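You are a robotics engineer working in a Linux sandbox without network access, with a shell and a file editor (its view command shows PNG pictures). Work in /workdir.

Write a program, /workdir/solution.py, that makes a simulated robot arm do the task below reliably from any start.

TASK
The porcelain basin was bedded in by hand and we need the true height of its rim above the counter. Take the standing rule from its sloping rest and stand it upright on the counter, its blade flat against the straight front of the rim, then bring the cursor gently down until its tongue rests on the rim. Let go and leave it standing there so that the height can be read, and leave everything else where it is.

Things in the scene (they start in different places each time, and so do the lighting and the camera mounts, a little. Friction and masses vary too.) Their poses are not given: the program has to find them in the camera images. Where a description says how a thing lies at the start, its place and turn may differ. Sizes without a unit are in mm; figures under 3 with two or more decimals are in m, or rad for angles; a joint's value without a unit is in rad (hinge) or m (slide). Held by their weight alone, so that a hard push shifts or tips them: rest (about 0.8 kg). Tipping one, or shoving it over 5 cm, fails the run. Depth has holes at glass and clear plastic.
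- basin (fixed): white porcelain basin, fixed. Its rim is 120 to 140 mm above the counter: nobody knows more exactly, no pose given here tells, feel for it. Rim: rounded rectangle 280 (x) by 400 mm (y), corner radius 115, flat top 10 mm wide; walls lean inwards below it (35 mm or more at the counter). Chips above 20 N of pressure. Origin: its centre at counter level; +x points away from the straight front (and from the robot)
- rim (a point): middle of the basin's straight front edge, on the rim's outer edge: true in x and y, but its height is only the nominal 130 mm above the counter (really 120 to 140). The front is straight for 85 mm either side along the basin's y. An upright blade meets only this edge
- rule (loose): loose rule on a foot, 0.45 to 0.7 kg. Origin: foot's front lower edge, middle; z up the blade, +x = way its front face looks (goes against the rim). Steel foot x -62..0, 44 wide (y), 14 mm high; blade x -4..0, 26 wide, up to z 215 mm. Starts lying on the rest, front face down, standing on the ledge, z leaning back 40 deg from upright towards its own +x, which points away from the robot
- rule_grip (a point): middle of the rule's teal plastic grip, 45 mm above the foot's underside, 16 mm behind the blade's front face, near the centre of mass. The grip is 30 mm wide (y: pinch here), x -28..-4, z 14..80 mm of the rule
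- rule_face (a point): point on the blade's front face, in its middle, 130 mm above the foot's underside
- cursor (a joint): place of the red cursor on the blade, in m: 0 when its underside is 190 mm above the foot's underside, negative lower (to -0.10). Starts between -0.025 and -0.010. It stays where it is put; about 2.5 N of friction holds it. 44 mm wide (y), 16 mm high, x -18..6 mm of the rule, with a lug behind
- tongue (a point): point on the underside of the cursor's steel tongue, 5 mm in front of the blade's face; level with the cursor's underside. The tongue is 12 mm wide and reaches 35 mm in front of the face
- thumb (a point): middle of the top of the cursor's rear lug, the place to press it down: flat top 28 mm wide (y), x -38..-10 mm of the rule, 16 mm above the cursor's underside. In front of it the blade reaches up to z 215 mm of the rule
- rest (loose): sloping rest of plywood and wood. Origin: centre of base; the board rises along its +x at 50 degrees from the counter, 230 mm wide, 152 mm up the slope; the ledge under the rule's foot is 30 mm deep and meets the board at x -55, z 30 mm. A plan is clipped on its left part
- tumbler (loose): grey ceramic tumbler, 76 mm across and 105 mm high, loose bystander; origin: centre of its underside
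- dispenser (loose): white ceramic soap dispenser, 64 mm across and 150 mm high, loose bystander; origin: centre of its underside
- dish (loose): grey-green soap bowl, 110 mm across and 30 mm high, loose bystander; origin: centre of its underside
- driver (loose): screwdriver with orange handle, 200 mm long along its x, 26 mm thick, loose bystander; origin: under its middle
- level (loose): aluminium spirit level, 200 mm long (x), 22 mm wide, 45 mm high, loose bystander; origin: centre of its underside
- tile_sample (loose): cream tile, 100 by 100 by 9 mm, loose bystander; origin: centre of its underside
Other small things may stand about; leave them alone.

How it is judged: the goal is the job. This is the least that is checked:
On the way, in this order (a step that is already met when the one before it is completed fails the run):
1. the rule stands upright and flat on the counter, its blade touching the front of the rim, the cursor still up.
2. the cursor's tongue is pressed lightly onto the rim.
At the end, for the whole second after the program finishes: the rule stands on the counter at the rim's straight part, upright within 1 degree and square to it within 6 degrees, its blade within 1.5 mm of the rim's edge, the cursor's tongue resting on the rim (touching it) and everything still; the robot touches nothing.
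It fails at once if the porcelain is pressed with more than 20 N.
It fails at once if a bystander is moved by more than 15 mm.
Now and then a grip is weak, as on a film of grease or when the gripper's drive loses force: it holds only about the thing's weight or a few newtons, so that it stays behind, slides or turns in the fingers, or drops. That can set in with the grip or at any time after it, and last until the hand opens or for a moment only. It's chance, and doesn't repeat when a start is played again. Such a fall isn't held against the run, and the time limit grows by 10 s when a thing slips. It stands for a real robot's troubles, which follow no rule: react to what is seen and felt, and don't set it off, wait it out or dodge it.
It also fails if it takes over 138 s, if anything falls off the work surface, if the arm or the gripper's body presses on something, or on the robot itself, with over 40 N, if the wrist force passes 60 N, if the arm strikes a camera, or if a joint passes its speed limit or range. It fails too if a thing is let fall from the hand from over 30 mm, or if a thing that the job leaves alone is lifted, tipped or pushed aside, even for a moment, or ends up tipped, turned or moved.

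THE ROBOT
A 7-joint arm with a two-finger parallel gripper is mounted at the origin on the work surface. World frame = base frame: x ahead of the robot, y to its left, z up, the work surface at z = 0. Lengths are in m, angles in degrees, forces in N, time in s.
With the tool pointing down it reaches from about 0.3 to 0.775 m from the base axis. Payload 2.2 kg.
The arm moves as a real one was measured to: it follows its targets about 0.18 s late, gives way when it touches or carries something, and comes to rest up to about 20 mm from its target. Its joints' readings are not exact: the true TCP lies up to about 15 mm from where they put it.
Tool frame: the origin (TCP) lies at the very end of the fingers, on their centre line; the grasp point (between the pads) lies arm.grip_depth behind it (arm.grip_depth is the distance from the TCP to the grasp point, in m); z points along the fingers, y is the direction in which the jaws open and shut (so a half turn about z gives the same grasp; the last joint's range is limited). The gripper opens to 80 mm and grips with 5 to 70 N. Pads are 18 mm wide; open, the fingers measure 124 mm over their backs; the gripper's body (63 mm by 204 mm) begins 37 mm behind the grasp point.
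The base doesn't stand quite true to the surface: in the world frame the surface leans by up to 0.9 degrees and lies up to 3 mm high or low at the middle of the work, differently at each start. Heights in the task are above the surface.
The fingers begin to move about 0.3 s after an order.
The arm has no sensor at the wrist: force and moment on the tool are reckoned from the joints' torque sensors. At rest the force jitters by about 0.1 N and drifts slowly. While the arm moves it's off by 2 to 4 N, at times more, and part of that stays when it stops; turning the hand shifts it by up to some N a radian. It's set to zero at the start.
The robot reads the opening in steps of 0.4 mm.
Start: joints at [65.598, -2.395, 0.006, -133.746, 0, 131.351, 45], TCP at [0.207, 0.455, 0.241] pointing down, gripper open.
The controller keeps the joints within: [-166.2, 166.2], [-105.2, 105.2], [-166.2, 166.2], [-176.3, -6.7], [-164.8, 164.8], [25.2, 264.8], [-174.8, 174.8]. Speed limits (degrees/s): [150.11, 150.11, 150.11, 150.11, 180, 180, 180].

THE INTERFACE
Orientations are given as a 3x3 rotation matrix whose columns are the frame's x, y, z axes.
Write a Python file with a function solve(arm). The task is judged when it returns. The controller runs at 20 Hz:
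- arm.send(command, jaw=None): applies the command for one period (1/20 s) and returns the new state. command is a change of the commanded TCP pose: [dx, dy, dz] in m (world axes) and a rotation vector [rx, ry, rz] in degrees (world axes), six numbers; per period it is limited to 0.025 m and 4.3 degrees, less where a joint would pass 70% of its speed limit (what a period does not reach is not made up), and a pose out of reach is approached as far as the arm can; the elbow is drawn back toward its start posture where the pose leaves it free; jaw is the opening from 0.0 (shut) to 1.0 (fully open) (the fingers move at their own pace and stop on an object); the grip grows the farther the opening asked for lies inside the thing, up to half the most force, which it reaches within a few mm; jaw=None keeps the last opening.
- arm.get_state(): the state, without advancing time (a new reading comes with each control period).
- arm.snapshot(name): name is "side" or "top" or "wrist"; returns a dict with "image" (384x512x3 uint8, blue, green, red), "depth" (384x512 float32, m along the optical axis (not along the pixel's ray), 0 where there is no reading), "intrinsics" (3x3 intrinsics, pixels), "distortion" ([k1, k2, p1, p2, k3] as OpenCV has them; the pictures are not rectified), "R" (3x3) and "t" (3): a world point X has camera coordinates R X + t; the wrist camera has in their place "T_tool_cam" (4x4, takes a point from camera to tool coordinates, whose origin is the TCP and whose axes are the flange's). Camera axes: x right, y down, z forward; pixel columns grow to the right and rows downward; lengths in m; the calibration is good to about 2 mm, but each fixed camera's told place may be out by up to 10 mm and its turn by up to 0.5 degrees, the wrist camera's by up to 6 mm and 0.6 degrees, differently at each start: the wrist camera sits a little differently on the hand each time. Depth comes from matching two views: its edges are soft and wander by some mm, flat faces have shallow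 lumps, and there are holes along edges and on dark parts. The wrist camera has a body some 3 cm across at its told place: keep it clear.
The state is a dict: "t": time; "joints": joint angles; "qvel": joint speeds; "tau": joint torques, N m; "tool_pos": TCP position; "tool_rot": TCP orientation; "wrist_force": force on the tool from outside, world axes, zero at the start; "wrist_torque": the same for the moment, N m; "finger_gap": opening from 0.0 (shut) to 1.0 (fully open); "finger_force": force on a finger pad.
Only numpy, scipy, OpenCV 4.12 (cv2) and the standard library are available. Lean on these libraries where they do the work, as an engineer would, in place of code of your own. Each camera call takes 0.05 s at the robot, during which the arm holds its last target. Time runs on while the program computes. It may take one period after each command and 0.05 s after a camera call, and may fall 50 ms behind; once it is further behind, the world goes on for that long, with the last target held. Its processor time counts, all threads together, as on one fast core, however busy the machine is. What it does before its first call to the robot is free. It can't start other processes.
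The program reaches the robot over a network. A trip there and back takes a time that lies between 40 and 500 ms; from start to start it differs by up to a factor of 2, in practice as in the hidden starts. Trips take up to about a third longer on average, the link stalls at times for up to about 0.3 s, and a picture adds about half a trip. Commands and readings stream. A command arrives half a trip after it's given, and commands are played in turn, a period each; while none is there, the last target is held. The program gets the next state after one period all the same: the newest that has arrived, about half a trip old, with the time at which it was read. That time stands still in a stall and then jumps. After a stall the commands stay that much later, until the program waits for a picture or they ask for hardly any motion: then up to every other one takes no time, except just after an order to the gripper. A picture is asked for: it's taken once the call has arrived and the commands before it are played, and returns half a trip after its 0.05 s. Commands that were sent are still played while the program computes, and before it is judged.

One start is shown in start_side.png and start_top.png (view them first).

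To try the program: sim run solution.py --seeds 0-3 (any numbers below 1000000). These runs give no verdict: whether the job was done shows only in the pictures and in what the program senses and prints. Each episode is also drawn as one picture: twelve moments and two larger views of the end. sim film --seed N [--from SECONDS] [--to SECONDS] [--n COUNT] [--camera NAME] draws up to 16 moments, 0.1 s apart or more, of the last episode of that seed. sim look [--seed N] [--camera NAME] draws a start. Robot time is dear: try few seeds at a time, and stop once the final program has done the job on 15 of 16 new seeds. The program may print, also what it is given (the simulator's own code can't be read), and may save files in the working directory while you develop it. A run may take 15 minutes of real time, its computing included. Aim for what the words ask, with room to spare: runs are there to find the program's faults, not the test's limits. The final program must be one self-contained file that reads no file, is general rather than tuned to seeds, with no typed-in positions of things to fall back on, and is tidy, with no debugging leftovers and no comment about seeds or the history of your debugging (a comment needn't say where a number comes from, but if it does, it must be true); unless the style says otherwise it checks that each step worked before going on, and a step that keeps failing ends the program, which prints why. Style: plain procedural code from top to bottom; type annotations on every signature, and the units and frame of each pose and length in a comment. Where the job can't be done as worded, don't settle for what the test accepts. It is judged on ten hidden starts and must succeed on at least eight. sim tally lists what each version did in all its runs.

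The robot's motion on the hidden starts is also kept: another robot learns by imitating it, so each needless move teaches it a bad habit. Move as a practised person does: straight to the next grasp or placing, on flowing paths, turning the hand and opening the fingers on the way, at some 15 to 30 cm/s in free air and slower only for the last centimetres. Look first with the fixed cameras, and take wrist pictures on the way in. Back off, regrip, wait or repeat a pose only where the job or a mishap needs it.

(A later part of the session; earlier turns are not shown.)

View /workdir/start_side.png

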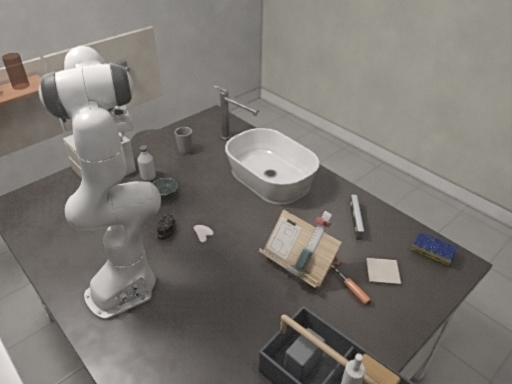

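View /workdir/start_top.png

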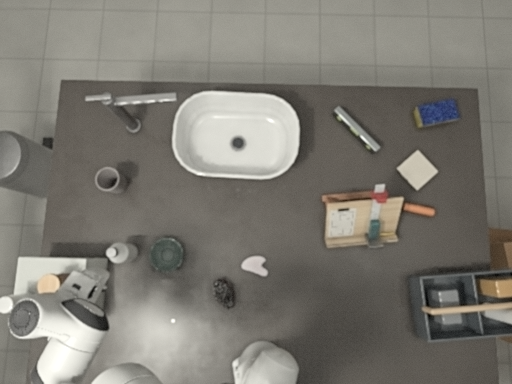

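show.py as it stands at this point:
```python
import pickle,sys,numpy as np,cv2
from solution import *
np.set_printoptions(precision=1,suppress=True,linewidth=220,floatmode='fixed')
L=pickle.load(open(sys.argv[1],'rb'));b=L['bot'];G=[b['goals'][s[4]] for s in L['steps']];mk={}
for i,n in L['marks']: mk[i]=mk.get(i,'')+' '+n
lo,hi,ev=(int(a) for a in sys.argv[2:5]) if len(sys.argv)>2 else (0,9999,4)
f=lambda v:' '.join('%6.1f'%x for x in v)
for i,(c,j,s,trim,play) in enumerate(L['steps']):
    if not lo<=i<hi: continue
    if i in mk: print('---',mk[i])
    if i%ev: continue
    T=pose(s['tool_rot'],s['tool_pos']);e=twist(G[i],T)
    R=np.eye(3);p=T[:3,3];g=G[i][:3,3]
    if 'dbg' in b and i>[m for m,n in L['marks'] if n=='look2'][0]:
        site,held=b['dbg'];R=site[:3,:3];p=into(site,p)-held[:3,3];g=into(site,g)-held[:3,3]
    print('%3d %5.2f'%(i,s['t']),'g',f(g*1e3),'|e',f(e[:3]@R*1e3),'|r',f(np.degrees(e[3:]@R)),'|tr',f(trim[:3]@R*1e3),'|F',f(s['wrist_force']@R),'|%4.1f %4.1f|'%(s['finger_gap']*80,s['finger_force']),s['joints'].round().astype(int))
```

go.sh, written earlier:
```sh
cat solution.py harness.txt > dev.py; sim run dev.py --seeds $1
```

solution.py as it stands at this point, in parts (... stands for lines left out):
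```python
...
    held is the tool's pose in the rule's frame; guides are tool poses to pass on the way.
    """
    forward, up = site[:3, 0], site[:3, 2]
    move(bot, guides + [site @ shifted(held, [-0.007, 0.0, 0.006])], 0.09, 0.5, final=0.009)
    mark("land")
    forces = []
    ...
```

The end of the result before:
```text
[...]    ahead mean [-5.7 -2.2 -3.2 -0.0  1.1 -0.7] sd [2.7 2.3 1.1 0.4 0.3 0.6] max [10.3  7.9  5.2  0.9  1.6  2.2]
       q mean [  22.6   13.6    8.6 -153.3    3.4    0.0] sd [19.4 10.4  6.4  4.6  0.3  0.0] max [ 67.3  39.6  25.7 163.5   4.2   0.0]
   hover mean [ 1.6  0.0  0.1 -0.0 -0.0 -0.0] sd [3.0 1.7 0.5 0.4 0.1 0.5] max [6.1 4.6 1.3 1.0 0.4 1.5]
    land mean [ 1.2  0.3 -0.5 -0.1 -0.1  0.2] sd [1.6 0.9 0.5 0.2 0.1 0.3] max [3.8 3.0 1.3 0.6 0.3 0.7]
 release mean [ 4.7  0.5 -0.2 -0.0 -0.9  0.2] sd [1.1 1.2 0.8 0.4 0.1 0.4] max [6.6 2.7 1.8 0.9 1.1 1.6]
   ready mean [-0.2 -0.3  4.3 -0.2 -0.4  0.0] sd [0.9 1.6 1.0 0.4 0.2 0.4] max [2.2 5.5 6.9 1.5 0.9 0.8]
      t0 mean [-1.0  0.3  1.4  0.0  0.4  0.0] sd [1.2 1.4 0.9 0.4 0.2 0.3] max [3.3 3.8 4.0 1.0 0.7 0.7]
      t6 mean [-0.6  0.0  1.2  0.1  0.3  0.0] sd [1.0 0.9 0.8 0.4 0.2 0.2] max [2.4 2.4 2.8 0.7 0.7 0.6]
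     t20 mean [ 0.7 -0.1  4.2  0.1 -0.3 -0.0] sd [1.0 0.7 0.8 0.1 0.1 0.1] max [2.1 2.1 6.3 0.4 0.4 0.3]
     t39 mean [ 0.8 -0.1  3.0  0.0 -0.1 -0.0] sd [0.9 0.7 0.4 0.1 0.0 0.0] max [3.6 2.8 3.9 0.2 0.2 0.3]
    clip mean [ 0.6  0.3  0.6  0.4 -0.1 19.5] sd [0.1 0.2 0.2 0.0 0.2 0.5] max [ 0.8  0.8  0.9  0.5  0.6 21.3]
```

```bash
cd /workdir; sed -i 's/\[-0.007, 0.0, 0.006\]/[-0.008, 0.0, 0.006]/' solution.py; sh go.sh 0-1; sh go.sh 114
```

```text
seed 0: ran (29.32 s, 0.38 s of it while the program computed)
  peaks (forces smoothed over 0.04 s; joint_speed as a share of its limit): {'wrist_N': 9.04, 'joint_speed': 0.45}
  printed:
    mount [-2.93  1.62 -2.2 ] rule [  0.88 -16.96   6.2 ] [-1.31 -0.97 -0.21]
    held [ 1.68 -1.93  2.57] [0.76 0.26 0.84] site [-3.76 -1.1   8.73] [ 0.7  -2.02 -0.77] at [-53.01  -1.46  32.33] lag 14.02037958088567
    site [-0.2  -0.05 -0.01] [ 0.01  0.   -0.22] rim 121.7 rule [ 1.21 -0.03 -2.85] [-0.26  0.38  0.54] tongue 53.28
    site [-1.11 -0.3  -0.04] [ 0.  0. -0.] rim 120.9 rule [ 1.33  0.8  -3.63] [0.13 0.49 0.36] tongue 0.41
    data/r_23ade3d0.pkl
seed 1: ran (30.06 s, 0.3 s of it while the program computed)
  peaks (forces smoothed over 0.04 s; joint_speed as a share of its limit): {'wrist_N': 9.75, 'joint_speed': 0.36}
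  printed:
    mount [-2.32 -4.52 -1.06] rule [ 15.43 -25.91   8.7 ] [-1.19 -1.78 -0.56]
    held [3.86 2.03 3.03] [0.17 0.1  0.97] site [5.94 1.84 1.82] [ 0.47 -1.23 -0.62] at [-65.4   -5.74  40.5 ] lag 13.895397256321505
    site [0.74 0.22 0.02] [ 0.    0.   -0.14] rim 124.4 rule [ 0.38  1.59 -1.97] [-0.08  0.18  0.42] tongue 51.06
    site [-1.64 -0.48 -0.04] [ 0.    0.   -0.02] rim 123.2 rule [ 0.83  0.98 -3.24] [-0.25  0.39  0.55] tongue 0.43
    data/r_ba3431e2.pkl
seed 0 drawn, picture: /workdir/pics/film_12_0.png
seed 1 drawn, picture: /workdir/pics/film_12_1.png
2 run
seed 114: ran (14.25 s, 0.12 s of it while the program computed)
  peaks (forces smoothed over 0.04 s; joint_speed as a share of its limit): {'wrist_N': 4.16, 'joint_speed': 0.42}
  printed:
    mount [-2.1  -0.68  3.03] rule [13.44 -5.7   6.42] [-1.56 -1.79 -0.17]
    LOST True 0.023728695652173913
    data/r_3fd1fd83.pkl
seed 114 drawn, picture: /workdir/pics/film_13_114.png
1 run
```

View /workdir/pics/film_12_1.png

View /workdir/pics/film_13_114.png

```bash
cd /workdir; python3 show.py data/r_23ade3d0.pkl 200 999 3; python3 show.py data/r_3fd1fd83.pkl 100 999 2
```

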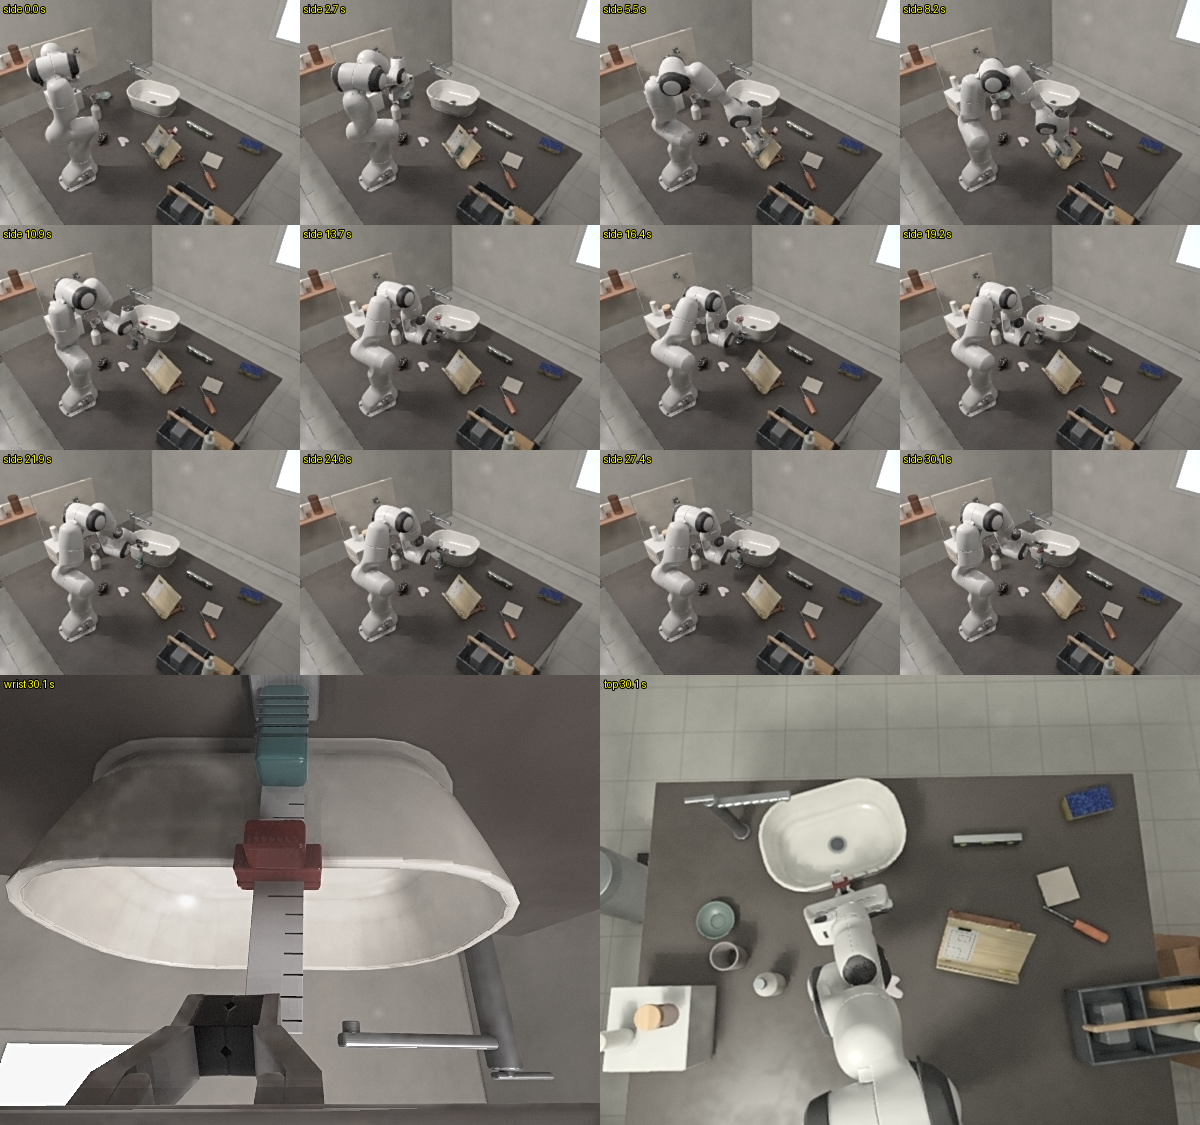

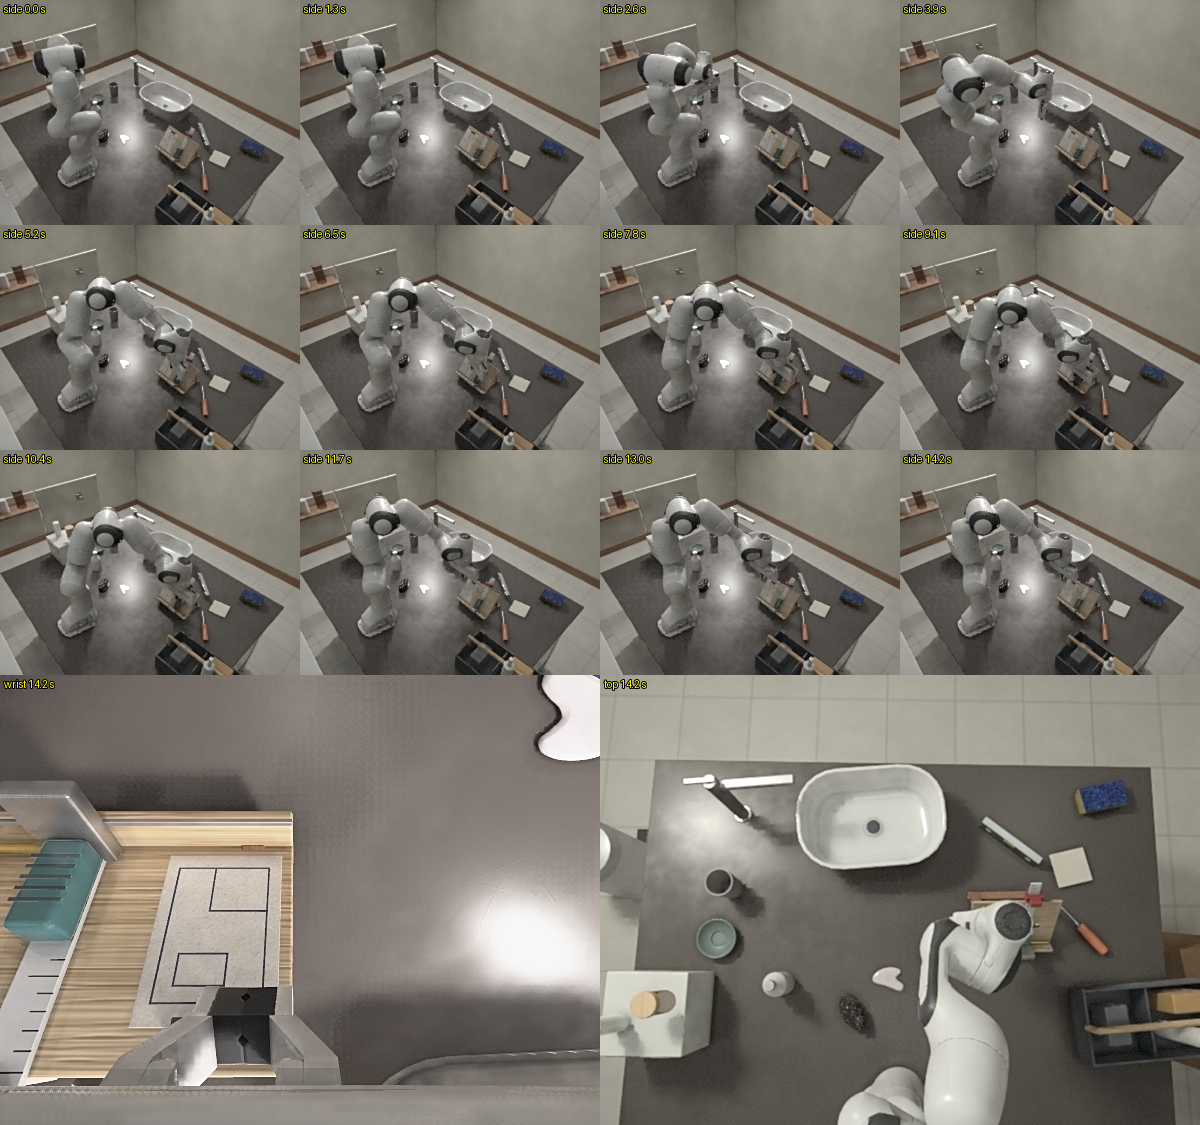

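```text
201 11.47 g  534.5   48.2   91.9 |e  -73.3  -48.2   19.7 |r   -3.5   19.4  -10.4 |tr    2.6   -5.2    6.2 |F   -5.6   -4.6   -8.3 |29.8 35.0| [ -11    7   10 -154   -6  174 -133]
204 11.63 g  544.0   50.5   95.2 |e  -69.4  -32.2    3.0 |r   -3.6   19.4   -9.7 |tr    2.7   -5.3    6.3 |F   -6.1   -6.0   -6.8 |29.8 35.0| [  -7   11    7 -153  -10  182 -131]
207 11.74 g  549.0   51.3   97.7 |e  -64.1  -23.3   -5.8 |r   -3.5   18.7   -9.3 |tr    2.9   -5.4    6.4 |F   -5.8   -6.7   -7.6 |29.8 35.0| [  -5   14    5 -152  -10  187 -131]
210 11.97 g  550.2   51.4   98.4 |e  -43.9   -7.1  -13.2 |r   -1.9   12.8   -7.0 |tr    3.2   -5.6    6.6 |F   -5.9   -5.9   -8.0 |29.8 35.0| [  -2   19    4 -150  -11  197 -131]
---  look2
213 12.11 g  -39.6    1.4   40.6 |e  -32.4    6.6  -12.1 |r    0.9    9.0   -5.1 |tr    2.1   -6.5    6.8 |F   -5.7   -3.4   -6.8 |29.8 35.0| [  -2   22    3 -149  -12  202 -132]
216 13.08 g  -49.8   -0.4   33.0 |e   -0.2   -0.1    0.0 |r   -0.0    0.0   -0.0 |tr   12.5   -4.9   14.7 |F   -5.6   -5.4   -7.7 |29.8 35.0| [  -6   26    5 -147  -16  211 -136]
219 13.22 g  -46.8   -0.4   33.1 |e   -3.2   -0.2   -0.1 |r   -0.1    0.3   -0.1 |tr   12.5   -4.9   14.7 |F   -5.8   -5.4   -7.9 |29.8 35.0| [  -6   26    5 -147  -16  211 -136]
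222 13.36 g  -38.9   -0.3   32.9 |e  -11.1   -0.3    0.1 |r   -0.3    1.0   -0.3 |tr   12.5   -4.8   14.7 |F   -6.1   -5.4   -7.9 |29.8 35.0| [  -6   26    5 -147  -16  211 -136]
225 13.53 g  -28.3   -0.2   31.1 |e  -21.7   -0.3    1.9 |r   -0.6    2.0   -0.6 |tr   12.5   -4.8   14.6 |F   -6.3   -5.0   -8.0 |29.8 35.0| [  -6   26    5 -147  -16  211 -136]
228 13.69 g  -18.1   -0.1   26.3 |e  -30.9   -0.1    7.4 |r   -0.8    2.8   -0.9 |tr   12.5   -4.8   14.6 |F   -5.9   -5.1   -8.2 |29.8 35.0| [  -6   26    5 -147  -16  211 -136]
231 13.82 g  -10.8   -0.0   17.4 |e  -36.3   -0.2   17.1 |r   -0.9    3.2   -1.1 |tr   12.3   -4.9   14.4 |F   -6.9   -4.9   -8.4 |29.8 35.0| [  -7   27    6 -146  -16  211 -136]
234 13.93 g   -8.4   -0.0    9.7 |e  -34.4   -0.3   25.5 |r   -0.8    3.0   -1.1 |tr   12.5   -4.9   14.1 |F   -7.8   -5.2   -8.5 |29.8 35.0| [  -7   27    6 -146  -16  211 -136]
237 14.13 g   -8.0   -0.0    6.5 |e  -20.9   -0.7   27.9 |r   -0.3    2.0   -1.1 |tr   12.6   -4.9   13.9 |F   -6.7   -4.5   -8.6 |29.8 35.0| [  -8   29    7 -143  -16  211 -136]
---  land
240 14.26 g   -8.0   -0.0    5.1 |e  -11.9   -0.7   26.4 |r    0.0    1.4   -1.1 |tr   12.6   -4.9   13.7 |F   -6.4   -4.0   -8.0 |29.8 35.0| [  -8   30    8 -142  -16  211 -136]
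243 14.41 g   -8.0   -0.0    3.8 |e   -3.0   -0.5   20.6 |r    0.1    0.7   -0.7 |tr   12.4   -4.8   13.5 |F   -5.0   -5.2   -7.9 |29.8 35.0| [  -8   32    8 -140  -16  212 -136]
246 14.57 g   -8.0   -0.0    2.4 |e    1.6   -0.6   10.1 |r   -0.0    0.4   -0.0 |tr   12.3   -4.8   13.4 |F   -5.3   -4.7   -8.4 |29.8 35.0| [  -8   35    8 -138  -16  213 -137]
249 14.72 g   -8.0   -0.0    1.1 |e    2.8   -0.4    3.6 |r   -0.1    0.4    0.4 |tr   12.0   -4.7   13.5 |F   -6.6   -4.8   -8.7 |29.8 35.0| [  -8   36    8 -137  -16  213 -138]
252 14.89 g   -8.0   -0.0   -0.3 |e    3.6   -0.5    2.5 |r   -0.2    0.3    0.6 |tr   11.4   -4.7   14.1 |F   -5.5   -5.4   -8.1 |29.8 35.0| [  -8   37    8 -137  -16  214 -138]
255 15.04 g   -8.0   -0.0   -1.6 |e    4.0   -0.6    3.7 |r   -0.3    0.2    0.6 |tr   11.4   -4.7   14.1 |F   -6.2   -4.9   -8.1 |29.8 35.0| [  -8   37    8 -136  -16  214 -139]
258 15.15 g   -8.0   -0.0   -3.0 |e    4.0   -0.4    4.7 |r   -0.4    0.1    0.7 |tr   11.4   -4.7   14.1 |F   -7.2   -4.9   -7.9 |29.8 35.0| [  -8   37    8 -136  -16  214 -139]
261 15.32 g   -8.0   -0.0   -4.3 |e    3.7    0.0    4.7 |r   -0.4    0.1    0.7 |tr   11.4   -4.7   14.1 |F   -5.9   -5.5   -8.0 |29.8 35.0| [  -8   37    8 -136  -16  214 -139]
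264 15.47 g   -8.0   -0.0   -5.7 |e    3.2    0.3    4.6 |r   -0.4    0.0    0.6 |tr   11.4   -4.7   14.1 |F   -7.0   -4.9   -8.5 |29.8 35.0| [  -8   38    9 -136  -15  214 -139]
267 15.64 g   -8.0   -0.0   -7.1 |e    3.1    0.6    4.9 |r   -0.4   -0.0    0.6 |tr   11.4   -4.7   14.1 |F   -4.7   -5.3   -7.9 |29.8 35.0| [  -8   38    9 -136  -15  214 -140]
270 15.78 g   -8.0   -0.0   -8.4 |e    3.4    0.7    6.3 |r   -0.5   -0.1    0.6 |tr   11.4   -4.7   14.1 |F   -5.0   -4.7   -7.4 |29.8 35.0| [  -8   38    9 -136  -15  215 -140]
273 15.94 g   -8.0   -0.0   -9.8 |e    3.8    0.8    7.6 |r   -0.5   -0.2    0.6 |tr   11.4   -4.7   14.1 |F   -5.8   -3.7   -6.5 |29.8 35.0| [  -8   38    9 -136  -15  215 -140]
276 16.07 g   -8.0   -0.0  -11.1 |e    4.0    0.8    9.0 |r   -0.5   -0.3    0.6 |tr   11.4   -4.7   14.1 |F   -6.1   -4.0   -5.6 |29.8 35.0| [  -8   38    9 -136  -14  215 -140]
279 16.22 g   -8.0   -0.0  -12.5 |e    4.3    0.8   10.3 |r   -0.5   -0.4    0.6 |tr   11.4   -4.7   14.1 |F   -6.7   -4.1   -4.7 |29.8 35.0| [  -9   38    9 -136  -14  215 -140]
---  push
282 16.38 g   -6.9   -0.0  -12.5 |e    3.6    0.8   10.3 |r   -0.5   -0.6    0.5 |tr   11.4   -4.7   14.1 |F   -7.6   -4.3   -3.7 |29.8 35.0| [  -9   38    9 -136  -14  215 -140]
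285 16.53 g   -5.9   -0.0  -12.5 |e    2.8    0.7   10.3 |r   -0.6   -0.7    0.5 |tr   11.4   -4.7   14.1 |F   -6.7   -4.6   -3.5 |29.8 35.0| [  -9   38    9 -136  -14  215 -141]
288 16.68 g   -4.8   -0.0  -12.5 |e    2.1    0.7   10.3 |r   -0.6   -0.9    0.5 |tr   11.4   -4.7   14.1 |F   -7.1   -4.2   -3.1 |29.8 35.0| [  -9   38    9 -136  -14  216 -141]
291 16.73 g   -3.8   -0.0  -12.5 |e    1.2    0.7   10.3 |r   -0.6   -0.9    0.5 |tr   11.4   -4.7   14.1 |F   -7.3   -3.9   -3.2 |29.8 35.0| [  -9   38    9 -136  -14  216 -141]
294 16.90 g   -2.7   -0.0  -12.5 |e    0.5    0.7   10.3 |r   -0.6   -1.0    0.5 |tr   11.4   -4.7   14.1 |F   -7.7   -4.8   -2.0 |29.8 35.0| [  -9   38    9 -136  -14  216 -141]
297 17.14 g   -1.7   -0.0  -12.5 |e   -0.4    0.6   10.3 |r   -0.6   -1.0    0.4 |tr   11.4   -4.7   14.1 |F   -9.1   -4.7   -1.3 |29.8 35.0| [  -9   38    9 -136  -14  216 -141]
300 17.25 g   -0.6   -0.0  -12.4 |e   -1.4    0.6   10.3 |r   -0.6   -1.0    0.3 |tr   11.4   -4.7   14.1 |F  -10.3   -4.8   -1.2 |29.8 35.0| [  -9   38    9 -136  -14  216 -141]
---  release
303 17.42 g    0.1   -0.0  -12.4 |e   -2.1    0.6   10.3 |r   -0.5   -1.0    0.3 |tr   11.4   -4.7   14.1 |F  -11.1   -5.5   -1.0 |29.8 35.0| [  -9   38   10 -136  -13  216 -141]
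306 17.57 g    0.1   -0.0  -12.4 |e   -2.0    0.6   10.3 |r   -0.5   -1.0    0.2 |tr   11.4   -4.7   14.1 |F  -12.2   -5.8   -1.6 |29.8 35.0| [  -9   38   10 -136  -13  216 -141]
309 17.71 g   -1.9    0.6   -2.1 |e    0.0    0.0   -0.0 |r    0.0    0.0   -0.0 |tr   11.4   -4.7   14.1 |F  -13.4   -5.4   -1.0 |29.8 35.0| [  -9   38   10 -136  -13  216 -141]
312 17.89 g   -1.9    0.6   -2.1 |e    0.1    0.0   -0.0 |r    0.1    0.1   -0.1 |tr   11.4   -4.7   14.1 |F  -14.3   -4.7   -0.3 |29.8 35.0| [  -9   38   10 -136  -13  215 -141]
---  back
315 18.04 g   -2.3    0.6   -1.9 |e    0.5   -0.0   -0.3 |r    0.2    0.1   -0.2 |tr   11.4   -4.7   14.1 |F  -14.0   -4.9    0.5 |29.8 35.0| [  -9   38   10 -136  -13  215 -141]
318 18.19 g   -7.6    0.6    1.3 |e    5.8   -0.0   -3.5 |r    0.2    0.1   -0.2 |tr   11.4   -4.7   14.1 |F  -10.7   -5.2   -1.8 |29.8 12.2| [  -9   38   10 -136  -13  215 -141]
321 18.30 g  -21.4    0.7   11.6 |e   23.9    0.3  -11.2 |r    0.2   -0.2   -0.1 |tr   11.4   -4.7   14.1 |F   -4.8   -5.8   -2.8 |37.3  0.0| [  -9   38   10 -136  -13  215 -141]
324 18.49 g  -38.9    0.8   31.5 |e   47.3    0.9  -27.1 |r    0.2   -0.1    0.1 |tr    9.9   -4.8   13.2 |F   -4.8   -4.8   -2.2 |55.4  0.0| [  -9   38   10 -135  -13  215 -141]
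327 18.63 g  -51.5    1.0   57.5 |e   60.1    0.7  -52.9 |r    0.2    1.2    0.3 |tr    7.3   -5.1   11.5 |F   -5.4   -4.9   -2.7 |58.0  0.0| [  -9   38   11 -135  -13  215 -141]
330 18.78 g  -56.7    1.3   85.4 |e   64.9   -0.6  -79.8 |r    0.2    2.6    0.5 |tr    5.3   -5.3   10.2 |F   -4.4   -4.0   -3.4 |58.0  0.0| [ -10   38   11 -135  -13  216 -141]
333 18.88 g  -55.4    1.6  113.9 |e   60.1   -2.2 -104.7 |r    0.4    3.7    0.4 |tr    4.4   -5.2    9.5 |F   -4.1   -5.5   -4.4 |58.0  0.0| [ -10   38   11 -136  -13  216 -141]
336 19.08 g  -48.8    1.8  140.9 |e   31.8   -5.5 -110.3 |r    0.4    3.6    0.4 |tr    4.3   -5.1    9.3 |F   -4.9   -4.2   -3.5 |58.0  0.0| [ -12   34   12 -141  -14  219 -141]
339 19.24 g  -40.8    1.9  160.0 |e    5.9   -8.1 -103.2 |r   -0.3    3.0    0.8 |tr    4.2   -5.0    9.1 |F   -6.7   -4.4   -3.3 |58.0  0.0| [ -15   29   13 -146  -16  220 -141]
342 19.32 g  -36.2    1.9  168.4 |e   -4.5   -8.5  -97.4 |r   -0.5    2.4    0.9 |tr    4.1   -4.9    9.1 |F   -6.1   -5.6   -3.0 |58.0  0.0| [ -15   26   13 -148  -16  220 -140]
345 19.53 g  -35.5    1.9  169.7 |e  -11.2   -6.1  -55.1 |r   -0.4   -0.2    0.8 |tr    3.9   -4.8    9.0 |F   -4.1   -4.5   -2.6 |55.7  0.0| [ -18   19   14 -152  -20  219 -137]
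---  look4
348 19.68 g  -35.5    1.9  169.7 |e   -7.7   -4.1  -29.3 |r   -0.2   -1.0    0.9 |tr    3.8   -4.7    9.1 |F   -6.3   -4.7   -3.2 |43.3  0.0| [ -19   14   15 -152  -23  217 -133]
351 20.66 g  -34.2   -0.9  178.0 |e   -0.9   -0.1   -0.1 |r   -0.0   -0.0    0.0 |tr    3.4   -1.7    0.9 |F   -4.6   -4.9   -4.0 | 0.4  0.0| [ -20    8   16 -151  -28  211 -126]
354 20.81 g  -29.3   -0.4  178.5 |e   -5.8   -0.6   -0.7 |r   -0.2   -0.2    0.2 |tr    3.4   -1.7    0.9 |F   -4.7   -4.8   -3.8 | 0.4  0.0| [ -20    8   16 -151  -28  211 -126]
357 20.97 g  -21.2    0.5  178.0 |e  -13.9   -1.5   -0.2 |r   -0.4   -0.4    0.4 |tr    3.4   -1.7    0.9 |F   -4.7   -4.8   -3.9 | 0.4  0.0| [ -20    8   16 -151  -28  211 -126]
360 21.05 g  -13.6    1.3  174.6 |e  -21.5   -2.4    3.3 |r   -0.6   -0.7    0.6 |tr    3.4   -1.8    0.9 |F   -4.9   -4.8   -3.8 | 0.4  0.0| [ -20    8   16 -151  -28  211 -126]
363 21.26 g   -8.7    1.9  167.6 |e  -25.5   -2.9   10.0 |r   -0.8   -0.6    0.8 |tr    3.4   -1.7    0.9 |F   -5.3   -4.6   -3.2 | 0.4  0.0| [ -20    8   16 -151  -28  210 -126]
366 21.39 g   -7.2    2.0  161.0 |e  -22.5   -1.9   17.4 |r   -0.9   -0.4    0.8 |tr    3.3   -1.7    1.0 |F   -5.4   -5.5   -3.0 | 0.4  0.0| [ -20    8   16 -150  -28  210 -126]
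369 21.55 g   -7.0    2.1  156.6 |e  -15.4   -0.1   21.3 |r   -0.6   -0.1    0.6 |tr    3.5   -1.8    1.0 |F   -4.8   -4.9   -3.5 | 0.4  0.0| [ -19    9   16 -149  -27  209 -126]
---  slide
372 21.68 g   -6.9    2.1  152.1 |e   -8.8    2.2   23.1 |r   -0.0    0.1    0.2 |tr    3.6   -2.0    1.0 |F   -5.1   -4.4   -3.6 | 0.4  0.0| [ -18   10   16 -148  -26  208 -126]
375 21.86 g   -6.8    2.1  147.6 |e   -2.2    4.0   19.3 |r    0.5    0.4   -0.1 |tr    3.5   -2.4    1.1 |F   -5.9   -5.9   -3.2 | 0.4  0.0| [ -16   12   15 -147  -24  208 -126]
378 21.99 g   -6.6    2.1  143.1 |e   -0.6    3.7   16.6 |r    0.5    0.7   -0.1 |tr    3.5   -2.8    1.1 |F   -5.3   -4.3   -3.1 | 0.4  0.0| [ -16   13   15 -146  -23  209 -127]
381 22.15 g   -6.5    2.1  138.6 |e   -0.7    2.7   15.5 |r    0.7    0.4   -0.1 |tr    3.5   -3.2    1.1 |F   -5.0   -4.5   -3.2 | 0.4  0.0| [ -15   14   14 -146  -22  210 -128]
384 22.15 g   -6.4    2.1  134.1 |e   -0.8    2.7   20.0 |r    0.7    0.4   -0.1 |tr    3.5   -3.5    1.2 |F   -5.0   -4.5   -3.2 | 0.4  0.0| [ -15   14   14 -146  -22  210 -128]
387 22.43 g   -6.3    2.1  129.6 |e   -1.0    2.1   19.2 |r    0.7   -0.0   -0.1 |tr    3.6   -3.7    1.1 |F   -6.2   -3.6   -0.8 | 0.4  1.0| [ -15   15   14 -146  -21  211 -129]
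390 22.55 g   -6.2    2.1  125.1 |e   -1.2    2.1   21.3 |r    0.6   -0.1   -0.1 |tr    3.7   -3.8    1.1 |F   -6.8   -4.9   -1.6 | 0.4  1.1| [ -14   16   13 -146  -21  212 -130]
393 22.75 g   -6.1    2.1  120.6 |e   -1.4    2.0   21.6 |r    0.5   -0.1   -0.0 |tr    3.8   -4.0    1.1 |F   -6.1   -3.7   -1.5 | 0.4  1.0| [ -14   16   13 -146  -20  212 -131]
396 22.92 g   -5.9    2.1  116.1 |e   -1.6    2.0   21.9 |r    0.4   -0.2    0.0 |tr    3.9   -4.2    1.1 |F   -7.4   -4.3   -0.5 | 0.4  1.1| [ -13   17   13 -146  -19  213 -132]
399 23.02 g   -5.8    2.1  111.7 |e   -1.8    2.0   23.0 |r    0.4   -0.2    0.0 |tr    4.1   -4.4    1.2 |F   -7.7   -4.9   -0.8 | 0.4  1.1| [ -13   18   12 -146  -19  213 -132]
402 23.22 g   -5.7    2.1  108.4 |e   -2.0    2.0   20.2 |r    0.3   -0.1    0.1 |tr    4.2   -4.7    1.1 |F   -7.8   -3.1    0.1 | 0.4  1.1| [ -12   19   12 -146  -18  214 -133]
405 23.37 g   -5.7    2.1  105.9 |e   -2.1    2.0   18.0 |r    0.2   -0.1    0.1 |tr    4.4   -4.9    1.0 |F   -7.8   -3.7   -0.8 | 0.4  1.1| [ -12   19   12 -146  -18  215 -134]
408 23.43 g   -5.6    2.1  104.1 |e   -2.2    2.0   18.0 |r    0.2   -0.0    0.1 |tr    4.6   -5.1    1.0 |F   -7.6   -3.7   -0.7 | 0.4  1.1| [ -12   20   12 -146  -17  215 -134]
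411 23.56 g   -5.6    2.1  102.8 |e   -2.2    1.9   15.3 |r    0.2    0.0    0.1 |tr    4.8   -5.2    0.9 |F   -6.6   -4.4   -1.1 | 0.4  1.1| [ -12   20   12 -146  -17  215 -134]
414 23.78 g   -5.6    2.1  101.9 |e   -1.8    1.6    9.9 |r    0.2    0.1    0.1 |tr    4.8   -5.2    0.9 |F   -7.2   -3.9   -1.2 | 0.4  1.1| [ -11   22   11 -145  -17  216 -135]
417 23.94 g   -5.5    2.1  101.1 |e   -1.4    1.4    7.1 |r    0.2    0.1    0.1 |tr    4.8   -5.2    0.9 |F   -7.1   -2.7   -1.3 | 0.4  1.0| [ -11   22   11 -145  -16  216 -135]
420 24.06 g   -5.5    2.1  100.4 |e   -1.1    1.3    5.9 |r    0.1    0.1    0.1 |tr    4.8   -5.2    0.9 |F   -7.1   -4.4   -2.6 | 0.4  1.0| [ -11   23   11 -145  -16  216 -135]
423 24.06 g   -5.5    2.1   99.6 |e   -1.1    1.3    6.6 |r    0.1    0.1    0.1 |tr    4.8   -5.2    0.9 |F   -7.1   -4.4   -2.6 | 0.4  1.0| [ -11   23   11 -145  -16  216 -135]
426 24.39 g   -5.5    2.1   98.9 |e   -0.4    0.9    4.1 |r    0.1    0.0    0.1 |tr    4.8   -5.2    0.9 |F   -7.2   -4.8   -0.2 | 0.4  1.0| [ -11   23   11 -145  -16  217 -136]
429 24.50 g   -5.5    2.1   98.1 |e   -0.4    0.9    4.1 |r    0.1    0.0    0.1 |tr    4.8   -5.2    0.9 |F   -8.3   -3.8   -0.9 | 0.4  1.0| [ -11   23   11 -144  -16  217 -136]
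432 24.62 g   -5.4    2.1   97.4 |e   -0.4    0.9    4.3 |r    0.1    0.0    0.1 |tr    4.8   -5.2    0.9 |F   -7.3   -2.9   -0.6 | 0.4  1.0| [ -11   24   11 -144  -16  217 -136]
435 24.87 g   -5.4    2.1   96.6 |e   -0.5    0.9    4.1 |r    0.1    0.1    0.1 |tr    4.8   -5.2    0.9 |F   -8.2   -3.0   -0.9 | 0.4  1.0| [ -11   24   11 -144  -15  217 -136]
438 24.98 g   -5.4    2.1   95.9 |e   -0.5    0.9    4.3 |r    0.1    0.1    0.1 |tr    4.8   -5.2    0.9 |F   -7.7   -3.8   -1.0 | 0.4  1.0| [ -11   24   11 -144  -15  217 -136]
441 25.10 g   -5.4    2.1   95.1 |e   -0.5    0.9    4.4 |r    0.0    0.1    0.1 |tr    4.8   -5.2    0.9 |F   -7.8   -3.7   -1.5 | 0.4  1.0| [ -11   24   11 -144  -15  217 -136]
444 25.29 g   -5.4    2.1   94.4 |e   -0.6    0.9    4.2 |r    0.0    0.0    0.1 |tr    4.8   -5.2    0.9 |F   -8.1   -3.8   -0.6 | 0.4  1.3| [ -11   24   11 -144  -15  217 -136]
447 25.43 g   -5.3    2.1   93.6 |e   -0.6    0.9    4.9 |r    0.0   -0.0    0.1 |tr    4.8   -5.2    0.9 |F   -8.0   -3.6   -0.2 | 0.4  1.4| [ -11   24   11 -144  -15  218 -136]
450 25.61 g   -5.3    2.1   92.9 |e   -0.6    0.9    5.6 |r    0.0   -0.1    0.1 |tr    4.8   -5.2    0.9 |F   -8.4   -3.8    0.4 | 0.4  1.6| [ -11   24   11 -144  -15  218 -136]
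453 25.77 g   -5.3    2.1   92.1 |e   -0.6    0.9    6.3 |r    0.0   -0.2    0.1 |tr    4.8   -5.2    0.9 |F   -9.0   -3.7    1.7 | 0.4  1.9| [ -11   24   11 -144  -15  218 -136]
---  off
456 25.78 g   -5.3    2.1   93.7 |e   -0.5    0.9    4.7 |r    0.0   -0.2    0.1 |tr    4.9   -5.4    0.3 |F   -8.9   -3.6    1.9 | 0.4  1.9| [ -11   24   11 -144  -15  218 -137]
459 26.04 g   -5.8    2.1  103.6 |e   -0.0    0.9   -5.3 |r   -0.0   -0.3    0.1 |tr    5.0   -5.6   -0.6 |F   -9.4   -3.5    3.2 | 0.4  2.2| [ -11   24   11 -144  -15  218 -137]
462 26.22 g   -9.1    2.1  123.0 |e    3.3    1.0  -24.7 |r   -0.0   -0.4    0.1 |tr    5.1   -5.8   -1.4 |F  -10.2   -3.9    2.9 | 0.4  2.5| [ -11   24   11 -144  -15  218 -137]
465 26.31 g  -17.3    2.1  144.7 |e   11.5    0.9  -46.4 |r   -0.0   -0.4    0.1 |tr    5.1   -5.9   -2.2 |F  -10.5   -4.0    2.8 | 0.4  2.6| [ -11   24   11 -144  -15  218 -137]
468 26.50 g  -28.0    2.1  161.1 |e   22.2    0.9  -62.9 |r   -0.1   -0.5    0.1 |tr    5.2   -6.0   -2.9 |F  -11.5   -3.9    3.5 | 0.4  2.8| [ -11   25   11 -144  -15  218 -137]
471 26.65 g  -34.6    2.1  168.5 |e   28.8    0.9  -70.2 |r   -0.1   -0.5    0.1 |tr    5.2   -6.0   -2.5 |F  -11.4   -3.9    2.5 | 0.4  2.6| [ -11   25   11 -144  -15  218 -137]
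474 26.81 g  -35.7    2.1  169.7 |e   30.6   -0.4  -68.5 |r   -0.3   -0.4    0.1 |tr    5.2   -6.1   -2.3 |F   -5.5   -4.8   -4.5 | 0.4  0.0| [ -11   24   11 -144  -15  218 -137]
---  look5
477 26.92 g  -35.7    2.1  169.7 |e   32.6   -2.3  -58.8 |r   -0.3   -0.3    0.1 |tr    5.1   -6.1   -2.2 |F   -5.2   -5.0   -5.3 | 0.4  0.0| [ -12   22   12 -144  -16  216 -136]
100  6.37 g  415.0 -334.9  124.3 |e   -8.1    3.2    5.0 |r    0.7    0.8   -7.8 |tr    3.4   -6.5   10.8 |F   -0.8    1.9   -0.3 |79.8  0.0| [  -7   16  -31 -131   13  143 -161]
102  6.47 g  417.0 -335.6  122.5 |e   -9.2    3.1    6.4 |r    0.8    1.0   -9.2 |tr    3.3   -6.5   10.9 |F   -2.1    2.2   -0.4 |76.1  0.0| [  -8   16  -30 -131   13  143 -161]
104  6.58 g  419.0 -336.4  120.5 |e   -9.4    2.7    8.7 |r    0.8    1.0  -10.2 |tr    3.3   -6.4   11.0 |F   -2.1    1.5   -0.9 |66.7  0.0| [ -10   16  -29 -131   12  143 -162]
106  6.65 g  421.0 -337.2  118.2 |e  -10.1    2.5   11.4 |r    1.0    1.0  -11.4 |tr    3.1   -6.1   11.0 |F   -1.8    2.6   -1.2 |60.3  0.0| [ -11   16  -28 -130   12  143 -162]
108  6.79 g  423.0 -337.9  115.5 |e   -9.5    1.9   14.6 |r    1.0    0.8  -11.4 |tr    3.0   -5.9   10.7 |F   -2.5    2.8   -0.0 |58.0  0.0| [ -12   16  -26 -130   12  144 -164]
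110  6.88 g  425.0 -338.7  112.3 |e  -10.1    2.0   17.8 |r    1.1    0.8  -11.9 |tr    2.9   -5.6   10.2 |F   -2.8    2.1    0.1 |58.0  0.0| [ -13   16  -25 -130   12  144 -165]
112  6.97 g  427.0 -339.5  108.5 |e  -10.7    2.4   21.2 |r    1.2    0.8  -12.1 |tr    2.7   -5.3    9.7 |F   -2.1    1.5   -0.5 |58.0  0.0| [ -14   16  -24 -130   11  144 -166]
114  7.09 g  428.9 -340.3  103.8 |e  -10.8    3.0   25.2 |r    1.2    0.7  -11.8 |tr    2.4   -5.1    9.2 |F   -2.3    1.7    0.3 |58.0  0.0| [ -16   16  -23 -130   11  145 -167]
116  7.20 g  430.8 -341.1   97.6 |e  -11.0    3.7   30.5 |r    1.2    0.6  -11.4 |tr    2.1   -4.9    8.7 |F   -1.9    2.5    0.5 |58.0  0.0| [ -17   16  -21 -130   10  145 -169]
118  7.30 g  432.3 -341.7   90.0 |e  -10.9    4.1   36.5 |r    1.1    0.5  -10.8 |tr    1.8   -4.8    8.3 |F   -2.1    2.6    0.0 |58.0  0.0| [ -19   17  -19 -130   10  146 -170]
120  7.39 g  433.1 -342.2   82.8 |e  -10.1    4.2   41.4 |r    1.0    0.4   -9.5 |tr    1.5   -4.8    8.0 |F   -1.9    2.9   -0.6 |58.0  0.0| [ -21   17  -17 -130    9  147 -171]
122  7.48 g  433.4 -342.3   78.4 |e   -8.9    3.8   42.5 |r    0.7    0.3   -7.8 |tr    1.3   -4.8    7.7 |F   -1.8    3.1    0.1 |58.0  0.0| [ -24   17  -14 -130    7  147 -172]
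124  7.58 g  433.4 -342.4   77.1 |e   -7.7    3.2   39.9 |r    0.5    0.3   -6.1 |tr    1.2   -4.8    7.6 |F   -2.6    1.8    0.3 |58.0  0.0| [ -27   17  -11 -130    5  148 -172]
126  7.63 g  433.4 -342.4   77.1 |e   -7.0    2.7   37.2 |r    0.3    0.3   -5.1 |tr    1.1   -4.8    7.5 |F   -2.7    2.9   -0.4 |58.0  0.0| [ -29   18   -9 -130    4  149 -172]
128  7.69 g  433.4 -342.4   77.1 |e   -6.4    2.2   34.1 |r    0.2    0.2   -4.2 |tr    1.2   -4.8    7.4 |F   -3.3    2.5   -0.3 |58.0  0.0| [ -32   18   -7 -130    3  149 -173]
130  7.89 g  433.4 -342.4   77.1 |e   -4.6    0.3   21.3 |r   -0.1    0.1   -1.7 |tr    1.4   -4.8    7.2 |F   -2.8    2.1   -0.9 |58.0  0.0| [ -37   20   -2 -129    0  151 -173]
132  8.00 g  433.4 -342.4   77.1 |e   -4.0   -0.2   13.1 |r   -0.0    0.0   -1.2 |tr    1.5   -4.8    7.1 |F   -2.5    2.8   -0.1 |58.0  0.0| [ -38   21   -1 -129   -1  152 -173]
134  8.08 g  433.4 -342.4   77.1 |e   -3.5   -0.0    7.4 |r    0.0    0.0   -1.2 |tr    1.7   -4.8    7.2 |F   -1.7    2.9   -0.5 |58.0  0.0| [ -38   22    0 -129   -1  153 -173]
136  8.17 g  433.4 -342.4   77.1 |e   -2.9    0.3    3.6 |r    0.1    0.1   -1.1 |tr    1.9   -4.7    7.4 |F   -3.0    2.7   -0.4 |58.0  0.0| [ -38   22    0 -129   -1  153 -173]
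138  8.31 g  433.4 -342.4   77.1 |e   -2.0    0.2    2.1 |r    0.2    0.1   -1.1 |tr    2.3   -4.8    7.4 |F   -2.5    3.7   -1.7 |58.0  0.0| [ -38   23    0 -128   -1  153 -173]
140  8.40 g  433.4 -342.4   77.1 |e   -1.2    0.0    2.6 |r    0.2    0.0   -1.1 |tr    2.3   -4.8    7.4 |F   -3.3    3.3   -0.6 |58.0  0.0| [ -38   23    0 -128   -1  153 -173]
142  8.50 g  433.4 -342.4   77.1 |e   -0.7   -0.1    2.9 |r    0.2   -0.1   -1.1 |tr    2.3   -4.8    7.4 |F   -3.2    2.7   -1.4 |58.0  0.0| [ -39   23    0 -128   -1  153 -173]
144  8.58 g  433.4 -342.4   77.1 |e   -0.6   -0.1    3.0 |r    0.3   -0.1   -1.1 |tr    2.3   -4.8    7.4 |F   -3.3    2.4   -1.2 |58.0  0.0| [ -39   23    0 -128   -1  153 -173]
146  8.68 g  433.4 -342.4   77.1 |e   -0.6   -0.1    3.0 |r    0.3   -0.2   -1.1 |tr    2.3   -4.8    7.4 |F   -3.2    2.2   -1.0 |58.0  0.0| [ -39   23    1 -128   -1  153 -173]
148  8.78 g  433.4 -342.4   77.1 |e   -0.5   -0.1    3.1 |r    0.3   -0.2   -1.0 |tr    2.3   -4.8    7.4 |F   -2.5    2.8   -1.2 |58.0  0.0| [ -39   23    1 -128   -1  153 -173]
150  8.90 g  433.4 -342.4   77.1 |e   -0.2    0.0    3.1 |r    0.3   -0.2   -0.8 |tr    2.3   -4.8    7.4 |F   -2.0    2.6   -1.0 |58.0  0.0| [ -39   23    1 -128   -1  153 -173]
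152  8.98 g  433.4 -342.4   77.1 |e   -0.1    0.1    3.2 |r    0.3   -0.2   -0.7 |tr    2.3   -4.8    7.4 |F   -1.9    2.4   -1.2 |58.0  0.0| [ -39   23    1 -128   -1  153 -173]
154  9.07 g  433.4 -342.4   77.1 |e   -0.0    0.2    3.2 |r    0.3   -0.2   -0.7 |tr    2.3   -4.8    7.4 |F   -1.9    2.2   -1.2 |56.9  0.0| [ -39   23    1 -128   -1  153 -173]
156  9.20 g  433.4 -342.4   77.1 |e   -0.0    0.2    3.2 |r    0.3   -0.2   -0.7 |tr    2.3   -4.8    7.4 |F   -2.2    2.6   -1.1 |46.3  0.0| [ -39   23    1 -128   -1  153 -173]
158  9.31 g  433.4 -342.4   77.1 |e    0.3    0.6    3.2 |r    0.3   -0.2   -0.7 |tr    2.3   -4.8    7.4 |F   -2.7    4.8    2.1 |35.8  1.3| [ -39   23    1 -128   -1  153 -173]
---  carry
160  9.41 g  433.4 -342.4   77.2 |e    1.3    1.8    3.2 |r    0.3   -0.2   -0.5 |tr    2.3   -4.8    7.4 |F   -1.4    3.8   -0.7 |29.8 34.9| [ -39   23    1 -128   -1  153 -173]
162  9.48 g  433.4 -342.4   79.0 |e    1.3    1.8    1.3 |r    0.3   -0.2   -0.5 |tr    2.1   -5.1    6.6 |F   -1.5    3.8   -0.6 |29.8 34.9| [ -39   23    1 -128   -1  153 -173]
164  9.58 g  433.4 -342.2   85.6 |e    1.3    1.5   -5.2 |r    0.3   -0.2   -0.5 |tr    1.8   -5.4    6.1 |F   -1.5    2.9   -0.8 |29.8 18.6| [ -39   23    1 -128   -1  153 -173]
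166  9.68 g  433.4 -341.2   98.7 |e    1.3    0.3  -18.2 |r    0.3   -0.2   -0.5 |tr    1.6   -5.7    5.6 |F   -1.4    3.0   -0.9 |29.8 13.5| [ -39   23    1 -128   -1  153 -173]
168  9.73 g  433.3 -337.5  117.9 |e    1.4   -3.3  -37.4 |r    0.3   -0.2   -0.5 |tr    1.5   -5.8    5.3 |F   -1.5    3.1   -0.8 |29.8 13.4| [ -39   23    1 -128   -1  153 -173]
170  9.79 g  433.2 -328.7  140.5 |e    1.5  -12.1  -60.0 |r    0.3   -0.2   -0.5 |tr    1.4   -5.9    5.0 |F   -1.4    3.1   -0.8 |29.8 13.4| [ -39   23    1 -128   -1  153 -173]
172 10.00 g  433.2 -312.9  161.2 |e    1.4  -27.9  -80.7 |r    0.2   -0.1   -0.4 |tr    1.3   -6.0    4.8 |F   -2.0    4.4   -0.5 |29.8 13.4| [ -39   23    1 -128   -1  153 -173]
174 10.07 g  433.5 -291.5  176.0 |e    1.2  -49.3  -95.5 |r    0.1    0.2   -0.3 |tr    1.3   -6.1    4.7 |F   -2.3    4.7   -0.1 |29.8 13.4| [ -39   23    1 -128   -1  153 -173]
176 10.17 g  434.0 -266.9  184.4 |e    0.8  -74.0 -103.5 |r    0.0    0.5   -0.2 |tr    1.2   -6.1    5.2 |F   -2.6    3.7   -2.0 |29.8 13.4| [ -39   23    1 -128   -2  153 -173]
178 10.28 g  435.0 -241.1  187.7 |e    0.1  -99.8 -100.5 |r    0.0    0.9   -0.3 |tr    1.2   -6.1    5.4 |F   -2.7    2.1   -3.7 |29.8 13.4| [ -40   22    1 -128   -2  152 -173]
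180 10.40 g  436.4 -215.3  187.1 |e   -0.6 -124.9  -81.0 |r    0.0    1.6   -0.3 |tr    1.2   -6.2    5.4 |F   -2.8    2.3   -3.8 |29.4 13.4| [ -40   20    2 -128   -2  150 -173]
182 10.49 g  437.2 -202.4  185.8 |e    0.5 -134.3  -56.6 |r   -0.0    2.0   -0.0 |tr    1.1   -6.2    5.4 |F   -3.8    0.3   -0.5 |15.4  0.0| [ -40   17    2 -128   -2  147 -173]
184 10.59 g  437.2 -202.4  185.8 |e    3.1 -123.4  -29.2 |r   -0.1    1.8    0.1 |tr    1.1   -6.1    5.4 |F   -2.8    1.2   -1.4 | 2.3  0.0| [ -39   13    3 -129   -2  144 -172]
186 10.67 g  437.2 -202.4  185.8 |e    4.8 -109.0  -11.9 |r   -0.3    1.6    0.2 |tr    1.1   -6.1    5.4 |F   -2.8    0.4    1.5 | 0.4  0.0| [ -39   10    4 -130   -2  142 -171]
188 10.77 g  437.2 -202.4  185.8 |e    6.9  -83.7    3.5 |r   -0.5    1.3    0.3 |tr    1.0   -6.1    5.3 |F   -2.5    0.9    0.4 | 0.4  0.0| [ -38    6    5 -133   -2  141 -168]
190 10.89 g  437.2 -202.4  185.8 |e    7.3  -47.1   10.2 |r   -0.5    1.2    0.6 |tr    1.0   -6.0    5.3 |F   -1.5    3.3    0.2 | 0.4  0.0| [ -36    3    6 -136   -1  141 -165]
192 11.00 g  437.2 -202.4  185.8 |e    6.7  -19.4    9.4 |r   -0.4    1.0    0.8 |tr    0.9   -6.0    5.2 |F   -1.6    2.0   -0.4 | 0.4  0.0| [ -34    1    8 -139   -1  142 -163]
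194 11.10 g  437.2 -202.4  185.8 |e    6.2    0.4    5.9 |r   -0.5    0.6    1.0 |tr    0.9   -6.1    5.2 |F   -2.2    4.0   -1.3 | 0.4  0.0| [ -33    0    8 -141   -1  143 -162]
196 11.20 g  437.2 -202.4  185.8 |e    3.8    5.2    3.7 |r   -0.5    0.6    1.1 |tr    0.8   -6.1    5.1 |F   -1.8    3.8   -1.1 | 0.4  0.0| [ -32   -1    8 -142   -1  144 -161]
198 11.28 g  437.2 -202.4  185.8 |e    2.4    3.8    3.0 |r   -0.5    0.6    0.9 |tr    0.2   -6.8    4.6 |F   -2.1    4.0    0.4 | 0.4  0.0| [ -32   -1    8 -142   -1  144 -161]
200 11.38 g  437.2 -202.4  185.8 |e    1.5    1.5    3.0 |r   -0.5    0.5    0.6 |tr   -0.2   -7.7    4.0 |F   -2.0    2.5   -0.3 | 0.4  0.0| [ -32   -1    8 -142   -1  144 -161]
202 11.47 g  437.2 -202.4  185.8 |e    1.0   -0.1    3.1 |r   -0.6    0.5    0.4 |tr   -0.3   -7.8    3.7 |F   -2.3    1.5   -1.4 | 0.4  0.0| [ -32   -1    8 -142   -1  144 -161]
204 11.53 g  437.2 -202.4  185.8 |e    0.8   -0.6    3.1 |r   -0.6    0.5    0.3 |tr   -0.2   -7.4    3.3 |F   -2.0    2.2   -1.0 | 0.4  0.0| [ -32   -1    8 -142   -1  144 -161]
206 11.62 g  437.2 -202.4  185.8 |e    0.5   -1.2    3.1 |r   -0.6    0.4    0.3 |tr   -0.1   -7.0    3.1 |F   -1.8    2.3   -0.6 | 0.4  0.0| [ -32   -1    8 -142   -1  144 -161]
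208 11.77 g  437.2 -202.4  185.8 |e    0.0   -1.8    2.8 |r   -0.6    0.4    0.2 |tr   -0.0   -6.5    2.9 |F   -1.7    1.7    0.1 | 0.4  0.0| [ -32   -1    7 -142   -1  145 -161]
210 11.91 g  437.2 -202.4  185.8 |e   -0.8   -2.9    2.3 |r   -0.6    0.3   -0.0 |tr    0.1   -6.1    2.8 |F   -2.0    2.0    0.0 | 0.4  0.0| [ -32   -1    7 -142   -1  145 -161]
212 11.97 g  437.2 -202.4  185.8 |e   -1.4   -3.8    2.0 |r   -0.5    0.3   -0.2 |tr    0.4   -5.5    2.7 |F   -1.9    2.2   -0.4 | 0.4  0.0| [ -32   -1    7 -142   -1  145 -161]
214 12.06 g  437.2 -202.4  185.8 |e   -2.1   -4.8    1.7 |r   -0.5    0.3   -0.4 |tr    0.7   -4.9    2.7 |F   -2.4    3.4   -0.4 | 0.4  0.0| [ -32   -1    6 -142   -1  145 -161]
216 12.21 g  437.2 -202.4  185.8 |e   -2.6   -4.8    1.1 |r   -0.4    0.2   -0.4 |tr    1.0   -4.5    2.7 |F   -1.8    3.7   -0.7 | 0.4  0.0| [ -31   -1    6 -143    0  145 -161]
218 12.28 g  437.2 -202.4  185.8 |e   -2.5   -4.3    1.0 |r   -0.4    0.2   -0.3 |tr    1.2   -4.1    2.6 |F   -1.5    3.3    0.0 | 0.4  0.0| [ -31   -1    6 -143    0  145 -162]
220 12.37 g  437.2 -202.4  185.8 |e   -2.3   -3.5    0.8 |r   -0.3    0.2   -0.2 |tr    1.5   -3.9    2.6 |F   -2.3    2.7    0.0 | 0.4  0.0| [ -31   -1    6 -143    0  145 -162]
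```

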